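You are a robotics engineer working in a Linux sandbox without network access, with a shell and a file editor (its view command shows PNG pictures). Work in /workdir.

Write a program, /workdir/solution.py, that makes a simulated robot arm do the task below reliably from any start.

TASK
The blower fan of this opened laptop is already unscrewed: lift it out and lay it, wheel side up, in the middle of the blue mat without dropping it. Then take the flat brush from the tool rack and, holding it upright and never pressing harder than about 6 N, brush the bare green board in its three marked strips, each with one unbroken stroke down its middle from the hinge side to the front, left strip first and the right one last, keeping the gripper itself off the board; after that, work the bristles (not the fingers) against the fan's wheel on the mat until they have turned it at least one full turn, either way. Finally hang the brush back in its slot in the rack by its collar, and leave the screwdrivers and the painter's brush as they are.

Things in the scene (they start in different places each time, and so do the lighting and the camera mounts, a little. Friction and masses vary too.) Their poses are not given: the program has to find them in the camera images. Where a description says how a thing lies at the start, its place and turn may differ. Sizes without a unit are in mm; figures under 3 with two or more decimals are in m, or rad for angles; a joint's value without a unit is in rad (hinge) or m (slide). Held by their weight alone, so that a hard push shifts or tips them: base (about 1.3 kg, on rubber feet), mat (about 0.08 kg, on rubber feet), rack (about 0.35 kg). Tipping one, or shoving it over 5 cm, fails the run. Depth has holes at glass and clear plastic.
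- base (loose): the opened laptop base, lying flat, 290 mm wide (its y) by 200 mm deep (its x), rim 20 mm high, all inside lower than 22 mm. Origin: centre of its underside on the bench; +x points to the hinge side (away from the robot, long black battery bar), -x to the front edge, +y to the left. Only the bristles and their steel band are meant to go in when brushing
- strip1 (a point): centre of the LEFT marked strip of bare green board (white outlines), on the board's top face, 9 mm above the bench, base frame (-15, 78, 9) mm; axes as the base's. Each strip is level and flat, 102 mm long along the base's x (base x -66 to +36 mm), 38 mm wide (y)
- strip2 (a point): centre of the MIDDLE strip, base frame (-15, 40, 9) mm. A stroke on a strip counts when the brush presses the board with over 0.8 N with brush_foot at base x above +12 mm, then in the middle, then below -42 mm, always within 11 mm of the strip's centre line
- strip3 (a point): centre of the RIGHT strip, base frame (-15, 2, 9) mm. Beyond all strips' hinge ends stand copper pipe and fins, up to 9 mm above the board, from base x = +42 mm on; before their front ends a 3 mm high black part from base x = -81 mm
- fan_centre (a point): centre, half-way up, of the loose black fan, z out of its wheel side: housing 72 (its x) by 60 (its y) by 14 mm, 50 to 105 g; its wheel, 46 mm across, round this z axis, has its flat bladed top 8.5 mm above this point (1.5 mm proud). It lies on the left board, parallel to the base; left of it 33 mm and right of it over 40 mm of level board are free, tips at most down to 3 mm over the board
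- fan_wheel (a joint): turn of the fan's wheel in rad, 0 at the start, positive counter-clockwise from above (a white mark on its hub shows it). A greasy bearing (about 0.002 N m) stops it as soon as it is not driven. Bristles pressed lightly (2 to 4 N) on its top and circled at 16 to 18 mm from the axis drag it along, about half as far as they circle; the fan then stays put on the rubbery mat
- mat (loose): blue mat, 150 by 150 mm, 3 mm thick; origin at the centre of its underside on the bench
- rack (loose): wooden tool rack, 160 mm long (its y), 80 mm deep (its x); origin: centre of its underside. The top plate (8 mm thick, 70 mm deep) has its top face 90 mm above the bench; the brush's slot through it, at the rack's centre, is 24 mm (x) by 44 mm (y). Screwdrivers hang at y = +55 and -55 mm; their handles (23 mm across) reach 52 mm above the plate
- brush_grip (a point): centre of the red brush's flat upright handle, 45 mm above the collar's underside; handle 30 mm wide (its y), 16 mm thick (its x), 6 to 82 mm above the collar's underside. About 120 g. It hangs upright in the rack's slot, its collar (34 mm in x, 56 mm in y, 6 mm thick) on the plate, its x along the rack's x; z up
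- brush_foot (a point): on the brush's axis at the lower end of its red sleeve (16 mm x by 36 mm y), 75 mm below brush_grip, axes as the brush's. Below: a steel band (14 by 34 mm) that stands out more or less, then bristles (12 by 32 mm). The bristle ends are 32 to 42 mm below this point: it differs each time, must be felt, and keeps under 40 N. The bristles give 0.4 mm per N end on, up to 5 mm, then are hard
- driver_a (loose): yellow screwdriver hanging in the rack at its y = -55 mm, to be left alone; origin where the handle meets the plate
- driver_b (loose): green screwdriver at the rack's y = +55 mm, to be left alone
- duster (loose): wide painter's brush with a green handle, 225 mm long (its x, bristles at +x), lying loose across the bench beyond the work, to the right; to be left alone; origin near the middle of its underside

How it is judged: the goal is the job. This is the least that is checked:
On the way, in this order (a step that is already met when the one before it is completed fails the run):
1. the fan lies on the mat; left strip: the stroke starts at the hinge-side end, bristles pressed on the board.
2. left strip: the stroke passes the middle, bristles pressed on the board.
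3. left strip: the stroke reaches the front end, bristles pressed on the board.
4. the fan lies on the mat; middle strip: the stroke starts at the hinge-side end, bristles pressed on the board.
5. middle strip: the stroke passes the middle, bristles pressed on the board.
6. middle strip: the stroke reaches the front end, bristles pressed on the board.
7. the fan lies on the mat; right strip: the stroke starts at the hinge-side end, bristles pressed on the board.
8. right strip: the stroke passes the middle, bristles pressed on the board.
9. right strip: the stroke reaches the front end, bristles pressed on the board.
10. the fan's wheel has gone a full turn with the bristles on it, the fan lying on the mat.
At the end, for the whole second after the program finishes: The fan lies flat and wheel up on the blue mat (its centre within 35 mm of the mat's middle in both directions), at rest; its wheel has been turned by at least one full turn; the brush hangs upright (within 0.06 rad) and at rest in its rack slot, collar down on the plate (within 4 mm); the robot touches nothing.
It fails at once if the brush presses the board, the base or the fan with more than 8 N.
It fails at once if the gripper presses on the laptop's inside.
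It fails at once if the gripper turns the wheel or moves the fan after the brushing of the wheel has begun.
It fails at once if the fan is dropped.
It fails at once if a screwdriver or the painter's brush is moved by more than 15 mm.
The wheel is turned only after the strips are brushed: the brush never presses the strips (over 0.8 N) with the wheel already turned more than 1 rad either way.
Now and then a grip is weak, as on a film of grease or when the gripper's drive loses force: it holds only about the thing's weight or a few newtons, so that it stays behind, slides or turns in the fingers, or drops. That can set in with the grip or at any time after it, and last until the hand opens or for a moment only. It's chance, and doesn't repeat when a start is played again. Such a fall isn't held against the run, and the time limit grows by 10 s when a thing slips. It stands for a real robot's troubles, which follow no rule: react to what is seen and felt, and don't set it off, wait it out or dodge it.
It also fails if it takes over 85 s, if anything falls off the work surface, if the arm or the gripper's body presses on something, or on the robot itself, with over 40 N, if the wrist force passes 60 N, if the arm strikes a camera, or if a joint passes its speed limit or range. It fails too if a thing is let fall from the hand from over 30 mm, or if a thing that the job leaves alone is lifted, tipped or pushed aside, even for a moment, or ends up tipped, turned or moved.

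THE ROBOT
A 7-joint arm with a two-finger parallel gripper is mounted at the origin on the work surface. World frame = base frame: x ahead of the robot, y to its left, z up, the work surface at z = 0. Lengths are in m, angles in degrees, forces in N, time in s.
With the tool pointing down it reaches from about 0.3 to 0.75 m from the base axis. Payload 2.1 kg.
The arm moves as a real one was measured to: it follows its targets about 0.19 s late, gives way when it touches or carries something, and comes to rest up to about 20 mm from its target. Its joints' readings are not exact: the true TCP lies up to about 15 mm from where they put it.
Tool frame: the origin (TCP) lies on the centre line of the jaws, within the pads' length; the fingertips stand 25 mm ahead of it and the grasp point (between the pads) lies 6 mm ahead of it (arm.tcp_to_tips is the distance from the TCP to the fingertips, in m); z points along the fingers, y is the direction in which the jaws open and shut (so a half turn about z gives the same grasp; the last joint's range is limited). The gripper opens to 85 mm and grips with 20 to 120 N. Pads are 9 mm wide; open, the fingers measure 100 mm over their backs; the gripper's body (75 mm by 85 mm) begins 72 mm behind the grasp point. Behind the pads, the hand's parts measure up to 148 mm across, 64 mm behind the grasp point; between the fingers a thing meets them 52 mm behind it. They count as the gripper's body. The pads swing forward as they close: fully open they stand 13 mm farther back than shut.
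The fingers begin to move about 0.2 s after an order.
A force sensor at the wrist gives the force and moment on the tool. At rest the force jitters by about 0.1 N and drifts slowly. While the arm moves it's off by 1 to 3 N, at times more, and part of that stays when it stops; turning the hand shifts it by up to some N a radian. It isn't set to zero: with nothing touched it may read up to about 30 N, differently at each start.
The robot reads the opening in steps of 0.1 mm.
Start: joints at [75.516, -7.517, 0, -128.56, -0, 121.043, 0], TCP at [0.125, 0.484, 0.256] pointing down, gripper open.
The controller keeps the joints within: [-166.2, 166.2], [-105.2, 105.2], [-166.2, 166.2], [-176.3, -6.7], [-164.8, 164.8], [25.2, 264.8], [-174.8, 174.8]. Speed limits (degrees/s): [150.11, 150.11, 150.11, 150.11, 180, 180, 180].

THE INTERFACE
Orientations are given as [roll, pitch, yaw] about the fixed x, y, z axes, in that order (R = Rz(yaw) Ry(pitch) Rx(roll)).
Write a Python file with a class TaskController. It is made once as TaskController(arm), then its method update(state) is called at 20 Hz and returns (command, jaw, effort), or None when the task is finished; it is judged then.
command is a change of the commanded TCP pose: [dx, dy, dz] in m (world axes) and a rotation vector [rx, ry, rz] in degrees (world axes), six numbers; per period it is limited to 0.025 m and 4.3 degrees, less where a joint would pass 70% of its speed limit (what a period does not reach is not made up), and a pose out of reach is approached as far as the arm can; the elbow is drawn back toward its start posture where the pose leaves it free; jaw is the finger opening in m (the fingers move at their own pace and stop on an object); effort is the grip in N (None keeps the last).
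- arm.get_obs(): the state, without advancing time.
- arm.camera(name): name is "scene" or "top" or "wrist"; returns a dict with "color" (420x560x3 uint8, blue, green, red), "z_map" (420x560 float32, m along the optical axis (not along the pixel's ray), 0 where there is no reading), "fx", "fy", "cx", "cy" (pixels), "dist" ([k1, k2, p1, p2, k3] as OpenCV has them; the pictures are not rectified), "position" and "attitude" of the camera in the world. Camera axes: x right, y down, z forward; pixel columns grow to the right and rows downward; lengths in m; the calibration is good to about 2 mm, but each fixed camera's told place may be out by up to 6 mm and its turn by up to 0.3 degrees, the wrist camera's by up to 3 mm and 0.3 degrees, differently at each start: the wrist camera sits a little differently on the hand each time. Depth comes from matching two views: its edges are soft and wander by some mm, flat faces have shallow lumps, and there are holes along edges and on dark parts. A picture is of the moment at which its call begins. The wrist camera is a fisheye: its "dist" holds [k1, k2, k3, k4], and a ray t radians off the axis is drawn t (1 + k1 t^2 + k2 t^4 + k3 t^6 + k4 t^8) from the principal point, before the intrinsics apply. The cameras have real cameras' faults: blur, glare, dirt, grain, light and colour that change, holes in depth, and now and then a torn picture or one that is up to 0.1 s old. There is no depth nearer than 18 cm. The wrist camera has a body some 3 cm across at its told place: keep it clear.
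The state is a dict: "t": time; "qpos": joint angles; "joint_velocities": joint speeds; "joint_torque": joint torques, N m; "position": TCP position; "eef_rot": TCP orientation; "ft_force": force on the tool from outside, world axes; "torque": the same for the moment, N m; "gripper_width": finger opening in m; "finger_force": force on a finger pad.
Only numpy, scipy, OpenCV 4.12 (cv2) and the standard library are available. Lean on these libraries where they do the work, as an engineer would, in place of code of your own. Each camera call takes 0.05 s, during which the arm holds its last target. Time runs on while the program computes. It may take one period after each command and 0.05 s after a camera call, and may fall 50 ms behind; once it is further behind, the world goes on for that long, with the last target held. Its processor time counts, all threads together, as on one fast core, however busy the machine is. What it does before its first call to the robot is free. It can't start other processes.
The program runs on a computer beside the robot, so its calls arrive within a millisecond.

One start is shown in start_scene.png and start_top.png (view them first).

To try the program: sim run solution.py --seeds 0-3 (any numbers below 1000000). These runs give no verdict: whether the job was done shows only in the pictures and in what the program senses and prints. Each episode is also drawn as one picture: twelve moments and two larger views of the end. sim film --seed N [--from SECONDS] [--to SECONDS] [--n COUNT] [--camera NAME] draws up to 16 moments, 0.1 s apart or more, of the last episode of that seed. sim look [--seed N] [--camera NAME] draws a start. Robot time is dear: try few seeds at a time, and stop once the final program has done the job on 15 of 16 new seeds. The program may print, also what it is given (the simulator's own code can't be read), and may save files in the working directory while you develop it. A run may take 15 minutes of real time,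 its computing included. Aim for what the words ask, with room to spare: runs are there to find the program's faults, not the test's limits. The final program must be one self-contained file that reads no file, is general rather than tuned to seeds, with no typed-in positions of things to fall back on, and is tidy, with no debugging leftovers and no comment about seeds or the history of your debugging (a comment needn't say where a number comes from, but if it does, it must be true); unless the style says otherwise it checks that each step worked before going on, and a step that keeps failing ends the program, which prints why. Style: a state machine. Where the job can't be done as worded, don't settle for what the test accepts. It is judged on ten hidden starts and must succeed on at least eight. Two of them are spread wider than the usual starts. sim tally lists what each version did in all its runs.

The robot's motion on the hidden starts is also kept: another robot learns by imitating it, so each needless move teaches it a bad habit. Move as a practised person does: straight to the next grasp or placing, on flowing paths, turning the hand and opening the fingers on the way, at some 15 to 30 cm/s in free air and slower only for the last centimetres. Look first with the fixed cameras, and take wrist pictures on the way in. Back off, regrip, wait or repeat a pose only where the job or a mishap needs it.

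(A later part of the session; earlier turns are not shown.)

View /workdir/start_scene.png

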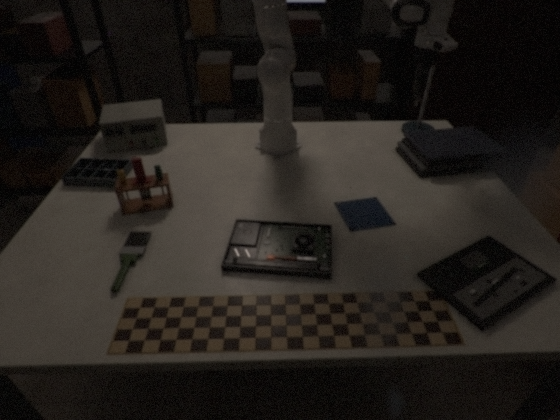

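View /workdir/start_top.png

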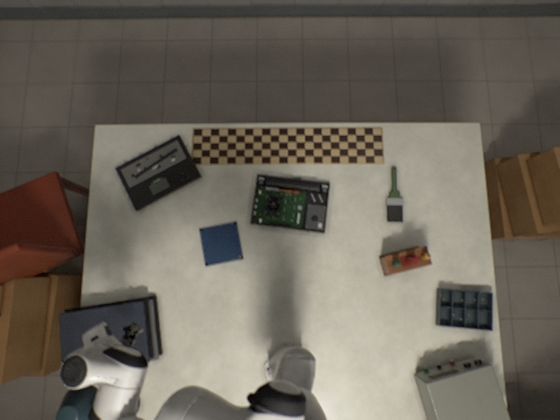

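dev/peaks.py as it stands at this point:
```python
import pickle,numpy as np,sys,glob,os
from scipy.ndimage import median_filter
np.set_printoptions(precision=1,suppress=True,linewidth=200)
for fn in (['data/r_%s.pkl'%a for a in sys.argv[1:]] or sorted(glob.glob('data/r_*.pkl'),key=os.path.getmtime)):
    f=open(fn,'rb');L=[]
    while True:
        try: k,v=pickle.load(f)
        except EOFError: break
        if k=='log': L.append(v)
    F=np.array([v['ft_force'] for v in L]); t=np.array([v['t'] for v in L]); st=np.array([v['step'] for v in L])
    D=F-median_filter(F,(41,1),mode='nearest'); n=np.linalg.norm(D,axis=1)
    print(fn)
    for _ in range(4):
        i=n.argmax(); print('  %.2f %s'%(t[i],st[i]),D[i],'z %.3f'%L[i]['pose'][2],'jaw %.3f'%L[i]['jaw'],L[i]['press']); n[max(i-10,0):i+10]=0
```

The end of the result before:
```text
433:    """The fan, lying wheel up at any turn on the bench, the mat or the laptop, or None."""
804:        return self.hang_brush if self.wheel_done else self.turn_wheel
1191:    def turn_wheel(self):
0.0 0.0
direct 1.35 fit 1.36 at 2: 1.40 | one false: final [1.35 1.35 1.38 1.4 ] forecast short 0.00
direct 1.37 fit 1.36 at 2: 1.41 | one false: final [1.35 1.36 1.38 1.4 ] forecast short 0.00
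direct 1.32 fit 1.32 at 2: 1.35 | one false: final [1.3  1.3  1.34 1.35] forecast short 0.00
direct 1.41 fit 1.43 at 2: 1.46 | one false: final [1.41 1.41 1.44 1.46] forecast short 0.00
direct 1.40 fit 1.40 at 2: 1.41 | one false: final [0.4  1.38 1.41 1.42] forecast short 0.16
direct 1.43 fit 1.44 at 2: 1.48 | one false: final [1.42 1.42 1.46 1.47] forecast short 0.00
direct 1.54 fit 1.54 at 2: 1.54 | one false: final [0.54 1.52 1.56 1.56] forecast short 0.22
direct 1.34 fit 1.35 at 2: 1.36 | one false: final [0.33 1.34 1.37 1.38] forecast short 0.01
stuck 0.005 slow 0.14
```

```bash
cd /workdir && sim run solution.py --seeds 600-603 | grep -v 'drawn\|printed'; sim run solution.py --seeds 604-607 | grep -v 'drawn\|printed'
```

```text
seed 600: ran (49.64 s, 0.34 s of it while the program computed)
  peaks (forces smoothed over 0.04 s; joint_speed as a share of its limit): {'wrist_N': 5.92, 'joint_speed': 0.22}
     10.5 s  the fan lies wheel up, 2 mm from the middle of the mat
     22.5 s  strip 1 brushed with 2.2 to 3.8 N
     26.3 s  strip 2 brushed with 2.6 to 3.8 N
     30.0 s  strip 3 brushed with 2.9 to 3.7 N
     41.2 s  3 circles with up to 4.2 N; the wheel is at 1.44 turns
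     48.3 s  done: the brush hangs 2.6 mm from the middle of its slot
seed 601: ran (50.35 s, 0.2 s of it while the program computed)
  peaks (forces smoothed over 0.04 s; joint_speed as a share of its limit): {'wrist_N': 7.65, 'joint_speed': 0.26}
     10.4 s  the fan lies wheel up, 1 mm from the middle of the mat
     23.2 s  strip 1 brushed with 2.4 to 3.8 N
     26.9 s  strip 2 brushed with 3.0 to 4.0 N
     30.6 s  strip 3 brushed with 2.6 to 3.7 N
     41.9 s  3 circles with up to 4.1 N; the wheel is at 1.50 turns
     49.0 s  done: the brush hangs 1.6 mm from the middle of its slot
seed 602: ran (55.52 s, 0.37 s of it while the program computed)
  peaks (forces smoothed over 0.04 s; joint_speed as a share of its limit): {'wrist_N': 6.34, 'joint_speed': 0.29}
      6.6 s  no firm grip on the fan; going on with look_for_fan
     15.5 s  the fan lies wheel up, 0 mm from the middle of the mat
     27.6 s  strip 1 brushed with 2.6 to 3.8 N
     31.4 s  strip 2 brushed with 2.4 to 4.0 N
     35.2 s  strip 3 brushed with 2.6 to 3.9 N
     46.9 s  3 circles with up to 3.8 N; the wheel is at 1.46 turns
     54.2 s  done: the brush hangs 1.1 mm from the middle of its slot
seed 603: ran (46.6 s, 0.15 s of it while the program computed)
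  peaks (forces smoothed over 0.04 s; joint_speed as a share of its limit): {'wrist_N': 5.54, 'joint_speed': 0.2}
      8.9 s  the fan lies wheel up, 1 mm from the middle of the mat
     20.4 s  strip 1 brushed with 2.8 to 3.8 N
     24.1 s  strip 2 brushed with 2.5 to 3.6 N
     27.9 s  strip 3 brushed with 2.4 to 3.4 N
     38.8 s  3 circles with up to 4.2 N; the wheel is at 1.36 turns
     45.2 s  done: the brush hangs 1.0 mm from the middle of its slot
4 run
seed 604: ran (49.43 s, 0.23 s of it while the program computed)
  peaks (forces smoothed over 0.04 s; joint_speed as a share of its limit): {'wrist_N': 4.17, 'joint_speed': 0.25}
     10.6 s  the fan lies wheel up, 1 mm from the middle of the mat
     22.5 s  strip 1 brushed with 2.9 to 3.5 N
     26.4 s  strip 2 brushed with 2.7 to 4.0 N
     30.2 s  strip 3 brushed with 3.0 to 3.8 N
     41.5 s  3 circles with up to 4.2 N; the wheel is at 1.30 turns
     48.1 s  done: the brush hangs 1.8 mm from the middle of its slot
seed 605: ran (46.72 s, 0.22 s of it while the program computed)
  peaks (forces smoothed over 0.04 s; joint_speed as a share of its limit): {'wrist_N': 9.08, 'joint_speed': 0.2}
      9.7 s  the fan lies wheel up, 0 mm from the middle of the mat
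     21.0 s  strip 1 brushed with 2.7 to 3.4 N
     24.7 s  strip 2 brushed with 2.6 to 3.5 N
     28.4 s  strip 3 brushed with 2.7 to 3.6 N
     39.2 s  3 circles with up to 4.3 N; the wheel is at 1.52 turns
     45.4 s  done: the brush hangs 2.2 mm from the middle of its slot
seed 606: ran (55.38 s, 0.23 s of it while the program computed)
  peaks (forces smoothed over 0.04 s; joint_speed as a share of its limit): {'wrist_N': 4.29, 'joint_speed': 0.26}
     10.7 s  the fan lies wheel up, 1 mm from the middle of the mat
     28.6 s  strip 1 brushed with 2.8 to 4.3 N
     32.3 s  strip 2 brushed with 2.7 to 3.8 N
     36.0 s  strip 3 brushed with 3.0 to 3.7 N
     47.1 s  3 circles with up to 4.1 N; the wheel is at 1.43 turns
     54.0 s  done: the brush hangs 2.2 mm from the middle of its slot
seed 607: ran (52.42 s, 0.37 s of it while the program computed)
  peaks (forces smoothed over 0.04 s; joint_speed as a share of its limit): {'wrist_N': 5.67, 'joint_speed': 0.27}
      5.7 s  the fan slipped from the fingers; going on with look_for_fan
     13.7 s  the fan lies wheel up, 1 mm from the middle of the mat
     25.8 s  strip 1 brushed with 2.4 to 3.6 N
     29.6 s  strip 2 brushed with 2.6 to 3.6 N
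     33.3 s  strip 3 brushed with 2.5 to 3.7 N
     44.4 s  3 circles with up to 4.2 N; the wheel is at 1.50 turns
     51.1 s  done: the brush hangs 2.1 mm from the middle of its slot
4 run
```

```bash
cd /workdir && sim film --seed 606 --from 11 --to 27 --n 16 --camera scene; sim run dev/wrap.py --seeds 601,605 | grep -v 'drawn\|printed\|strip'; python3 dev/peaks.py
```

```text
picture: /workdir/pics/part_4_606.png
seed 601: ran (50.35 s, 0.2 s of it while the program computed)
  peaks (forces smoothed over 0.04 s; joint_speed as a share of its limit): {'wrist_N': 6.36, 'joint_speed': 0.26}
    /workdir/data/r_225892309.pkl
     10.4 s  the fan lies wheel up, 1 mm from the middle of the mat
     41.9 s  3 circles with up to 4.2 N; the wheel is at 1.50 turns
     49.0 s  done: the brush hangs 2.0 mm from the middle of its slot
seed 605: ran (46.58 s, 0.12 s of it while the program computed)
  peaks (forces smoothed over 0.04 s; joint_speed as a share of its limit): {'wrist_N': 8.5, 'joint_speed': 0.2}
    /workdir/data/r_225892559.pkl
      9.6 s  the fan lies wheel up, 1 mm from the middle of the mat
     39.1 s  3 circles with up to 4.2 N; the wheel is at 1.50 turns
     45.2 s  done: the brush hangs 2.2 mm from the middle of its slot
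2 run
data/r_225892559.pkl
  8.78 lay_fan [-3.9  1.6  9.7] z 0.034 jaw 0.085 None
  44.23 seat_brush [-0.9 -0.4  5.2] z 0.140 jaw 0.050 None
  2.38 reach_fan [ 0.8  3.5 -2.4] z 0.222 jaw 0.085 None
  1.57 reach_fan [ 1.2 -3.9 -0.9] z 0.231 jaw 0.085 None
data/r_225892309.pkl
  9.65 lay_fan [-1.9  2.6  6.7] z 0.035 jaw 0.085 None
  2.35 reach_fan [-1.2  3.9  1.8] z 0.215 jaw 0.085 None
  47.95 seat_brush [-0.6 -0.3  4.2] z 0.141 jaw 0.050 None
  11.45 reach_brush [-0.6  3.4 -0.8] z 0.158 jaw 0.050 None
```

View /workdir/pics/part_4_606.png

```bash
cd /workdir && python3 - <<'E'
import pickle,numpy as np
np.set_printoptions(precision=4,suppress=True,linewidth=200)
for id,a,b in ((225892559,7.9,9.0),):
    f=open(f'data/r_{id}.pkl','rb')
    while True:
        try: k,v=pickle.load(f)
        except EOFError: break
        if k=='log' and (a<v['t']<b or 5.2<v['t']<5.5): print('%.2f'%v['t'],v['step'],v['pose'][:3],'w %.4f ff %.1f jaw %.4f f'%(v['gripper_width'],v['finger_force'],v['jaw']),np.round(v['ft_force']-[0,0,v['zero']],1))
        if k=='note' and 3<v[0]<10: print('   ',v)
E
```

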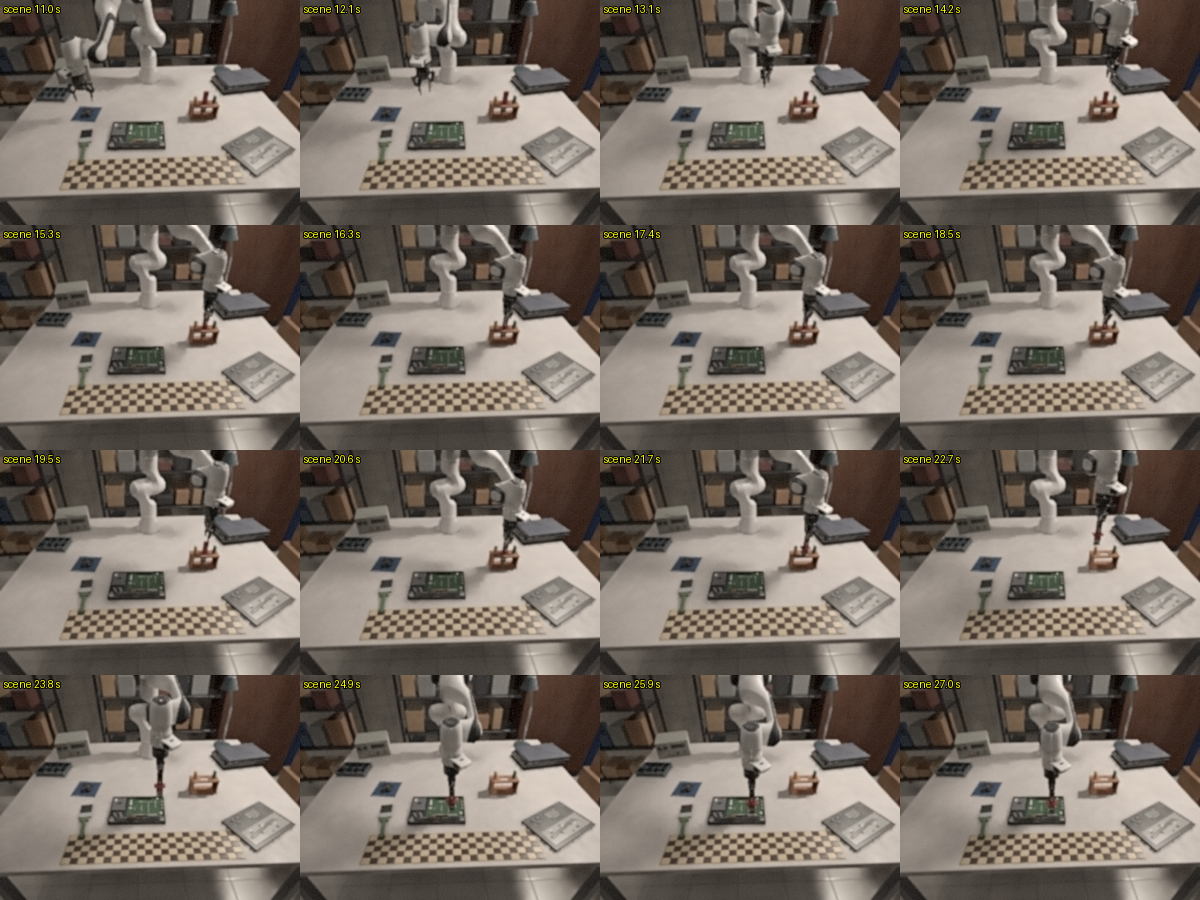

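```text
    (3.125, ('find_strips', array([ 0.4815,  0.0574,  0.0125, -0.0037])))
    (3.125, ('find_fan', array([ 0.4807,  0.0831,  0.0262, -0.0054])))
    (3.125, ('find_mount_error', array([ 0.0005, -0.0016,  0.0003])))
    (3.325, ('find_strips', array([ 0.4814,  0.058 ,  0.0128, -0.0054])))
    (3.325, ('find_fan', array([ 0.4807,  0.0837,  0.0263, -0.0014])))
    (3.325, ('find_mount_error', array([ 0.0005, -0.0017,  0.    ])))
    (3.525, ('find_strips', array([ 0.4816,  0.058 ,  0.0132, -0.0046])))
    (3.525, ('find_fan', array([ 0.4806,  0.0836,  0.0269, -0.0066])))
    (3.525, ('find_mount_error', array([ 0.0006, -0.0018,  0.0002])))
    (3.725, ('find_strips', array([ 0.4816,  0.059 ,  0.0131, -0.0041])))
    (3.725, ('find_fan', array([ 0.4807,  0.0847,  0.0268, -0.002 ])))
    (3.725, ('find_mount_error', array([ 0.0006, -0.0018,  0.0002])))
5.22 take_fan [0.4808 0.0848 0.0401] w 0.0577 ff 37.9 jaw 0.0000 f [-5.5  4.2 -0.2]
5.28 take_fan [0.481  0.0848 0.0404] w 0.0569 ff 53.2 jaw 0.0000 f [-3.8  4.2 -1.8]
5.33 take_fan [0.481  0.0845 0.0403] w 0.0569 ff 53.3 jaw 0.0000 f [-4.6  4.6 -1.3]
5.38 take_fan [0.481  0.0845 0.0404] w 0.0569 ff 53.2 jaw 0.0000 f [-4.3  4.4 -2. ]
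5.42 take_fan [0.4809 0.0844 0.0405] w 0.0569 ff 53.2 jaw 0.0000 f [-4.2  4.1 -2.6]
5.47 take_fan [0.4805 0.084  0.0412] w 0.0569 ff 53.2 jaw 0.0000 f [-4.2  3.9 -2.9]
    (7.425, ('find_mat', array([ 0.4114, -0.2434,  0.0072, -0.2527])))
    (7.625, ('find_mat', array([ 0.4116, -0.2408,  0.0072, -0.2642])))
    (7.825, ('find_mat', array([ 0.4115, -0.2406,  0.0073, -0.2598])))
7.92 lay_fan [ 0.409  -0.2435  0.0543] w 0.0569 ff 53.2 jaw 0.0000 f [-4.2  3.4  0.1]
7.97 lay_fan [ 0.4098 -0.2433  0.0533] w 0.0569 ff 53.2 jaw 0.0000 f [-3.3  4.2 -0.2]
8.03 lay_fan [ 0.4102 -0.2427  0.0523] w 0.0569 ff 53.2 jaw 0.0000 f [-4.2  3.8 -0.3]
8.07 lay_fan [ 0.4108 -0.2421  0.0513] w 0.0569 ff 53.2 jaw 0.0000 f [-4.3  4.6 -0. ]
8.12 lay_fan [ 0.4114 -0.2413  0.0498] w 0.0569 ff 53.2 jaw 0.0000 f [-4.   4.7  0. ]
8.18 lay_fan [ 0.4119 -0.2406  0.0478] w 0.0569 ff 53.2 jaw 0.0000 f [-4.7  4.5 -0.1]
8.22 lay_fan [ 0.4121 -0.2401  0.0454] w 0.0569 ff 53.2 jaw 0.0000 f [-5.   3.2  1. ]
8.28 lay_fan [ 0.412  -0.2398  0.043 ] w 0.0569 ff 53.2 jaw 0.0000 f [-4.2  3.5  0.3]
8.32 lay_fan [ 0.4118 -0.2399  0.0409] w 0.0569 ff 53.2 jaw 0.0000 f [-4.3  4.3  0.3]
8.38 lay_fan [ 0.4115 -0.2401  0.0392] w 0.0569 ff 53.2 jaw 0.0000 f [-3.9  4.   0.2]
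8.43 lay_fan [ 0.4112 -0.2405  0.038 ] w 0.0569 ff 53.2 jaw 0.0000 f [-3.7  4.   0.2]
8.47 lay_fan [ 0.411  -0.241   0.0371] w 0.0569 ff 53.2 jaw 0.0000 f [-4.   3.9  0.4]
8.53 lay_fan [ 0.4109 -0.2414  0.0365] w 0.0569 ff 53.2 jaw 0.0000 f [-3.8  3.5  0.5]
8.57 lay_fan [ 0.411  -0.2415  0.0358] w 0.0569 ff 53.2 jaw 0.0000 f [-4.2  3.5  0.5]
8.62 lay_fan [ 0.4111 -0.2413  0.0352] w 0.0569 ff 53.2 jaw 0.0000 f [-4.4  3.5  0.1]
8.68 lay_fan [ 0.4112 -0.241   0.0345] w 0.0569 ff 53.2 jaw 0.0000 f [-4.1  3.9 -0.3]
8.72 lay_fan [ 0.4113 -0.2409  0.0341] w 0.0569 ff 53.9 jaw 0.0850 f [-7.6  6.3  7.7]
8.78 lay_fan [ 0.4113 -0.2409  0.0341] w 0.0569 ff 54.1 jaw 0.0850 f [-8.1  5.5  9.8]
8.82 lay_fan [ 0.4113 -0.2409  0.0342] w 0.0569 ff 53.9 jaw 0.0850 f [-6.9  5.2  7.6]
8.88 lay_fan [ 0.4114 -0.2409  0.0342] w 0.0569 ff 53.5 jaw 0.0850 f [-5.4  4.2  3.3]
8.93 lay_fan [ 0.4114 -0.2409  0.0342] w 0.0569 ff 53.5 jaw 0.0850 f [-5.2  3.9  2.7]
8.97 lay_fan [ 0.4114 -0.2408  0.0342] w 0.0629 ff 0.0 jaw 0.0850 f [-4.7  3.8  1.1]
    (9.575, ('find_fan', array([ 0.4122, -0.2407,  0.0211,  0.0021])))
```

```bash
cd /workdir && sim run solution.py --seeds 608-611 | grep -v 'printed'; sim run solution.py --seeds 612-615 | grep -v 'printed'
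```

```text
seed 608: ran (49.92 s, 0.22 s of it while the program computed)
  peaks (forces smoothed over 0.04 s; joint_speed as a share of its limit): {'wrist_N': 5.14, 'joint_speed': 0.25}
      9.0 s  the fan lies wheel up, 0 mm from the middle of the mat
     22.6 s  strip 1 brushed with 2.6 to 3.6 N
     26.3 s  strip 2 brushed with 2.3 to 3.7 N
     30.1 s  strip 3 brushed with 2.6 to 3.4 N
     41.0 s  3 circles with up to 4.1 N; the wheel is at 1.33 turns
     48.6 s  done: the brush hangs 1.6 mm from the middle of its slot
seed 609: ran (49.58 s, 0.23 s of it while the program computed)
  peaks (forces smoothed over 0.04 s; joint_speed as a share of its limit): {'wrist_N': 4.23, 'joint_speed': 0.24}
     10.5 s  the fan lies wheel up, 1 mm from the middle of the mat
     22.7 s  strip 1 brushed with 2.6 to 4.2 N
     26.5 s  strip 2 brushed with 2.7 to 3.7 N
     30.2 s  strip 3 brushed with 2.8 to 4.1 N
     41.2 s  3 circles with up to 4.1 N; the wheel is at 1.50 turns
     48.2 s  done: the brush hangs 2.6 mm from the middle of its slot
seed 610: ran (48.83 s, 0.23 s of it while the program computed)
  peaks (forces smoothed over 0.04 s; joint_speed as a share of its limit): {'wrist_N': 5.26, 'joint_speed': 0.25}
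      9.4 s  the fan lies wheel up, 1 mm from the middle of the mat
     22.4 s  strip 1 brushed with 2.7 to 3.7 N
     26.1 s  strip 2 brushed with 2.4 to 3.6 N
     29.9 s  strip 3 brushed with 2.4 to 3.3 N
     40.7 s  3 circles with up to 4.2 N; the wheel is at 1.48 turns
     47.5 s  done: the brush hangs 2.1 mm from the middle of its slot
seed 611: ran (59.47 s, 0.22 s of it while the program computed)
  peaks (forces smoothed over 0.04 s; joint_speed as a share of its limit): {'wrist_N': 4.84, 'joint_speed': 0.25}
      9.9 s  the fan lies wheel up, 1 mm from the middle of the mat
     16.1 s  the brush slips as it is drawn out; going on with seat_brush
     32.7 s  strip 1 brushed with 3.0 to 4.0 N
     36.6 s  strip 2 brushed with 3.1 to 3.9 N
     40.5 s  strip 3 brushed with 2.8 to 3.9 N
     51.3 s  3 circles with up to 4.0 N; the wheel is at 1.35 turns
     58.1 s  done: the brush hangs 1.4 mm from the middle of its slot
seed 608 drawn, picture: /workdir/pics/film_123_608.png
seed 609 drawn, picture: /workdir/pics/film_123_609.png
seed 610 drawn, picture: /workdir/pics/film_123_610.png
seed 611 drawn, picture: /workdir/pics/film_123_611.png
4 run
seed 612: ran (47.69 s, 0.29 s of it while the program computed)
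  peaks (forces smoothed over 0.04 s; joint_speed as a share of its limit): {'wrist_N': 5.45, 'joint_speed': 0.26}
      9.4 s  the fan lies wheel up, 2 mm from the middle of the mat
     21.6 s  strip 1 brushed with 2.9 to 3.4 N
     25.3 s  strip 2 brushed with 2.8 to 3.3 N
     29.0 s  strip 3 brushed with 2.2 to 3.6 N
     40.0 s  3 circles with up to 4.4 N; the wheel is at 1.36 turns
     46.3 s  done: the brush hangs 1.2 mm from the middle of its slot
seed 613: ran (50.98 s, 0.17 s of it while the program computed)
  peaks (forces smoothed over 0.04 s; joint_speed as a share of its limit): {'wrist_N': 4.84, 'joint_speed': 0.27}
     10.5 s  the fan lies wheel up, 2 mm from the middle of the mat
     23.5 s  strip 1 brushed with 2.9 to 4.1 N
     27.3 s  strip 2 brushed with 3.0 to 4.0 N
     31.0 s  strip 3 brushed with 2.9 to 4.0 N
     42.5 s  3 circles with up to 4.1 N; the wheel is at 1.33 turns
     49.6 s  done: the brush hangs 1.6 mm from the middle of its slot
seed 614: ran (54.72 s, 0.42 s of it while the program computed)
  peaks (forces smoothed over 0.04 s; joint_speed as a share of its limit): {'wrist_N': 5.41, 'joint_speed': 0.37}
      7.4 s  no firm grip on the fan; going on with look_for_fan
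     15.5 s  the fan lies wheel up, 1 mm from the middle of the mat
     28.3 s  strip 1 brushed with 2.8 to 3.6 N
     32.1 s  strip 2 brushed with 2.6 to 4.2 N
     35.8 s  strip 3 brushed with 2.8 to 3.8 N
     46.5 s  3 circles with up to 4.3 N; the wheel is at 1.33 turns
     53.4 s  done: the brush hangs 1.6 mm from the middle of its slot
seed 615: ran (47.54 s, 0.24 s of it while the program computed)
  peaks (forces smoothed over 0.04 s; joint_speed as a share of its limit): {'wrist_N': 9.03, 'joint_speed': 0.25}
      9.5 s  the fan lies wheel up, 1 mm from the middle of the mat
     21.2 s  strip 1 brushed with 2.5 to 3.4 N
     24.9 s  strip 2 brushed with 2.6 to 3.7 N
     28.6 s  strip 3 brushed with 2.5 to 3.8 N
     39.6 s  3 circles with up to 3.9 N; the wheel is at 1.47 turns
     46.2 s  done: the brush hangs 1.4 mm from the middle of its slot
seed 612 drawn, picture: /workdir/pics/film_127_612.png
seed 613 drawn, picture: /workdir/pics/film_127_613.png
seed 614 drawn, picture: /workdir/pics/film_127_614.png
seed 615 drawn, picture: /workdir/pics/film_127_615.png
4 run
```

```bash
cd /workdir && sim film --seed 611 --from 15 --to 30 --n 16 --camera wrist; python3 - <<'E'
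import cv2,glob,numpy as np,os
T=[]
for s in range(600,616):
    f=min(glob.glob(f'pics/film_*_{s}.png'),key=os.path.getmtime); im=cv2.imread(f)
    T.append(np.hstack([cv2.resize(im[790:1000,200:380],(193,225)),cv2.resize(im[780:1080,690:1110],(315,225))]))
cv2.imwrite('pics/a.png',np.vstack([np.hstack(T[i:i+4]) for i in range(0,16,4)]))
E
sim tally | tail -6
```

View /workdir/pics/a.png

View /workdir/pics/part_5_611.png

```text
picture: /workdir/pics/part_5_611.png
version 14, dev/appr.py: 16 runs, on seeds 300-315; peak wrist force 2 N, highest fall 0 mm, largest shift of a thing to be left alone 0 mm
version 15, solution.py: 8 runs, on seeds 400-407; peak wrist force 6 N, highest fall 14 mm, largest shift of a thing to be left alone 0 mm
version 16, dev/stop.py: 1 runs, on seeds 406; peak wrist force 5 N, highest fall 0 mm, largest shift of a thing to be left alone 0 mm
version 17, solution.py: 9 runs, on seeds 406,500-507; peak wrist force 7 N, highest fall 1 mm, largest shift of a thing to be left alone 0 mm
version 18, dev/stop.py: 2 runs, on seeds 503,506; peak wrist force 4 N, highest fall 0 mm, largest shift of a thing to be left alone 0 mm
version 19, solution.py as it stands: 16 runs, on seeds 600-615; peak wrist force 9 N, highest fall 0 mm, largest shift of a thing to be left alone 0 mm
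```

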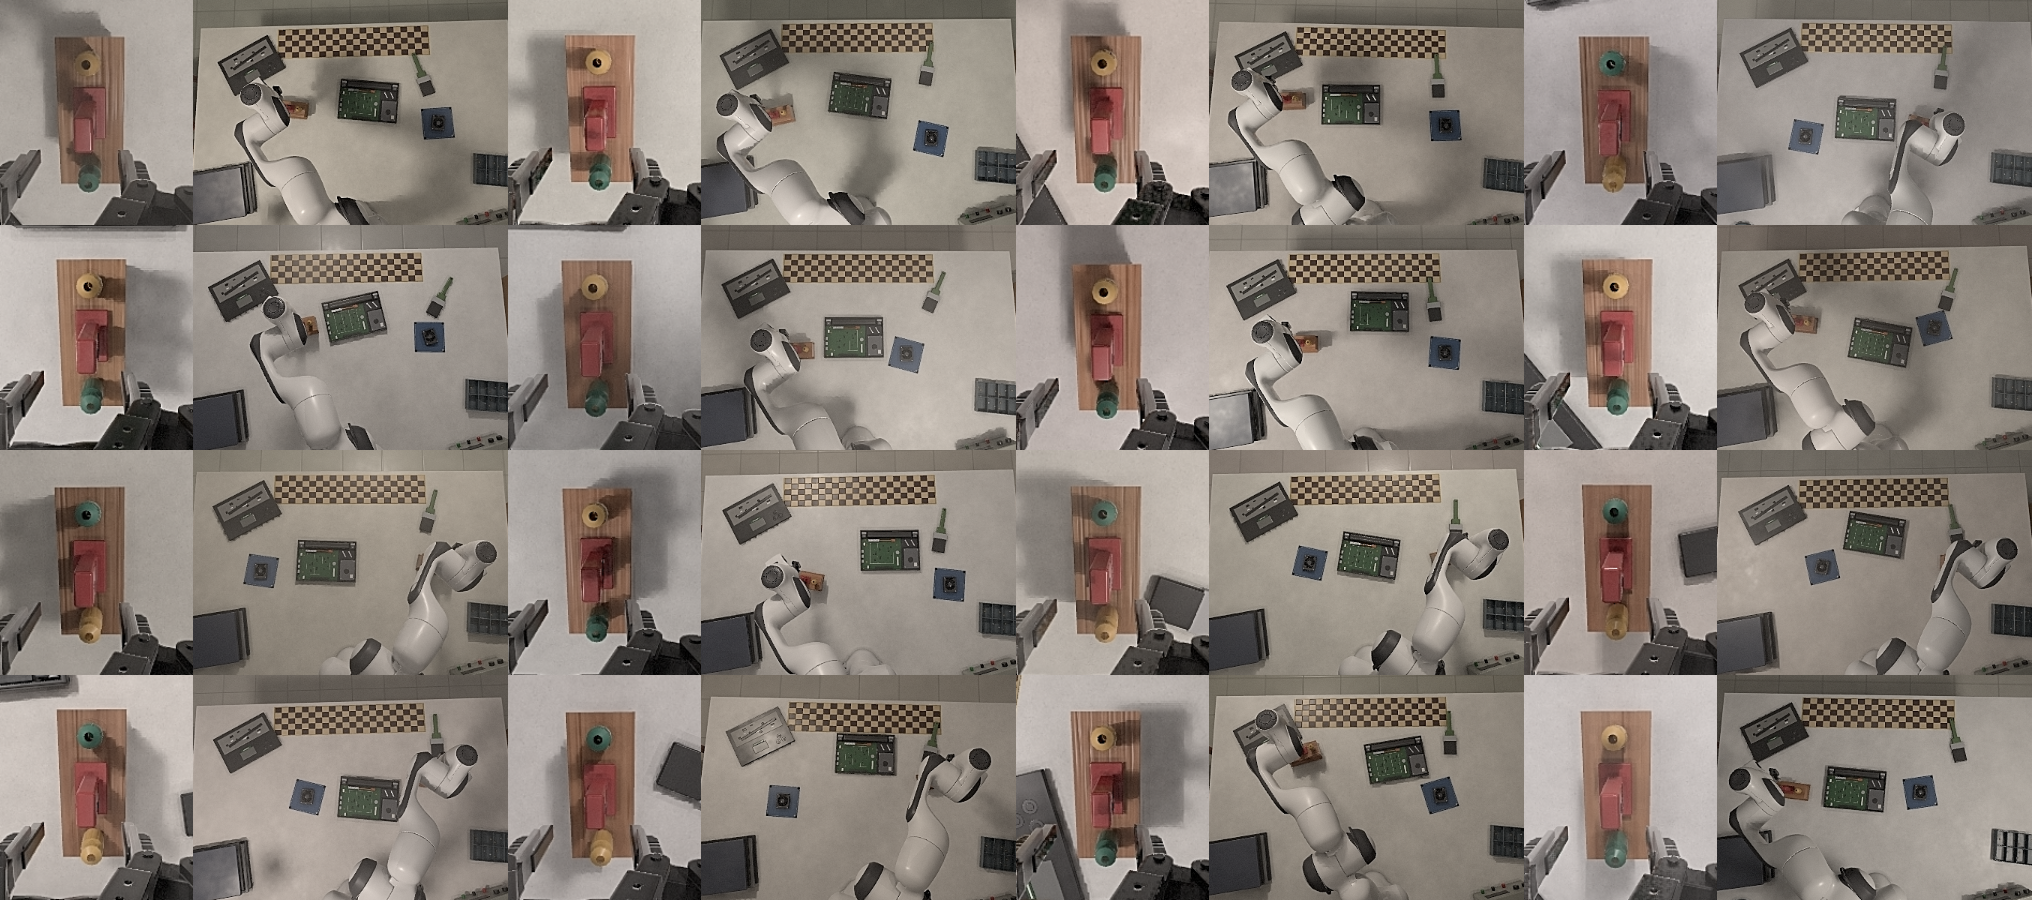

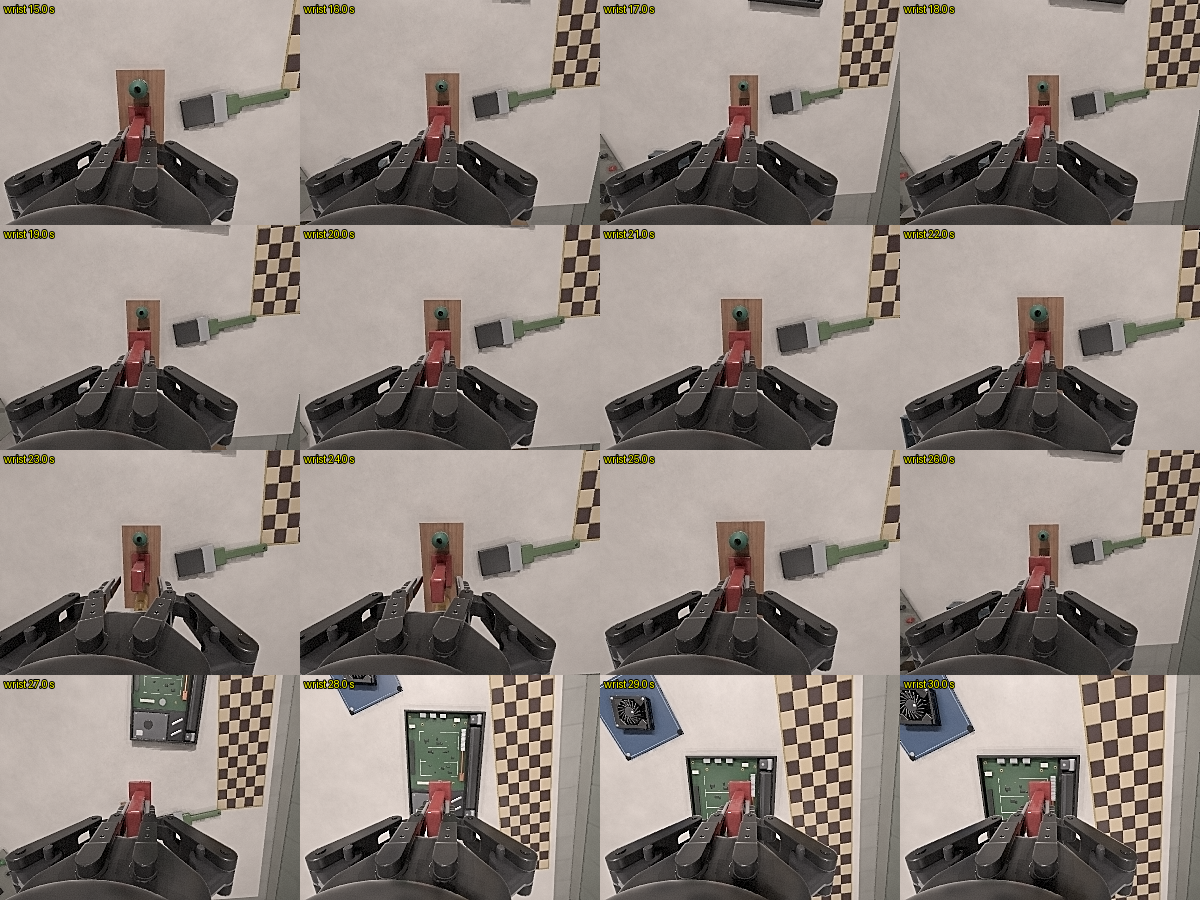

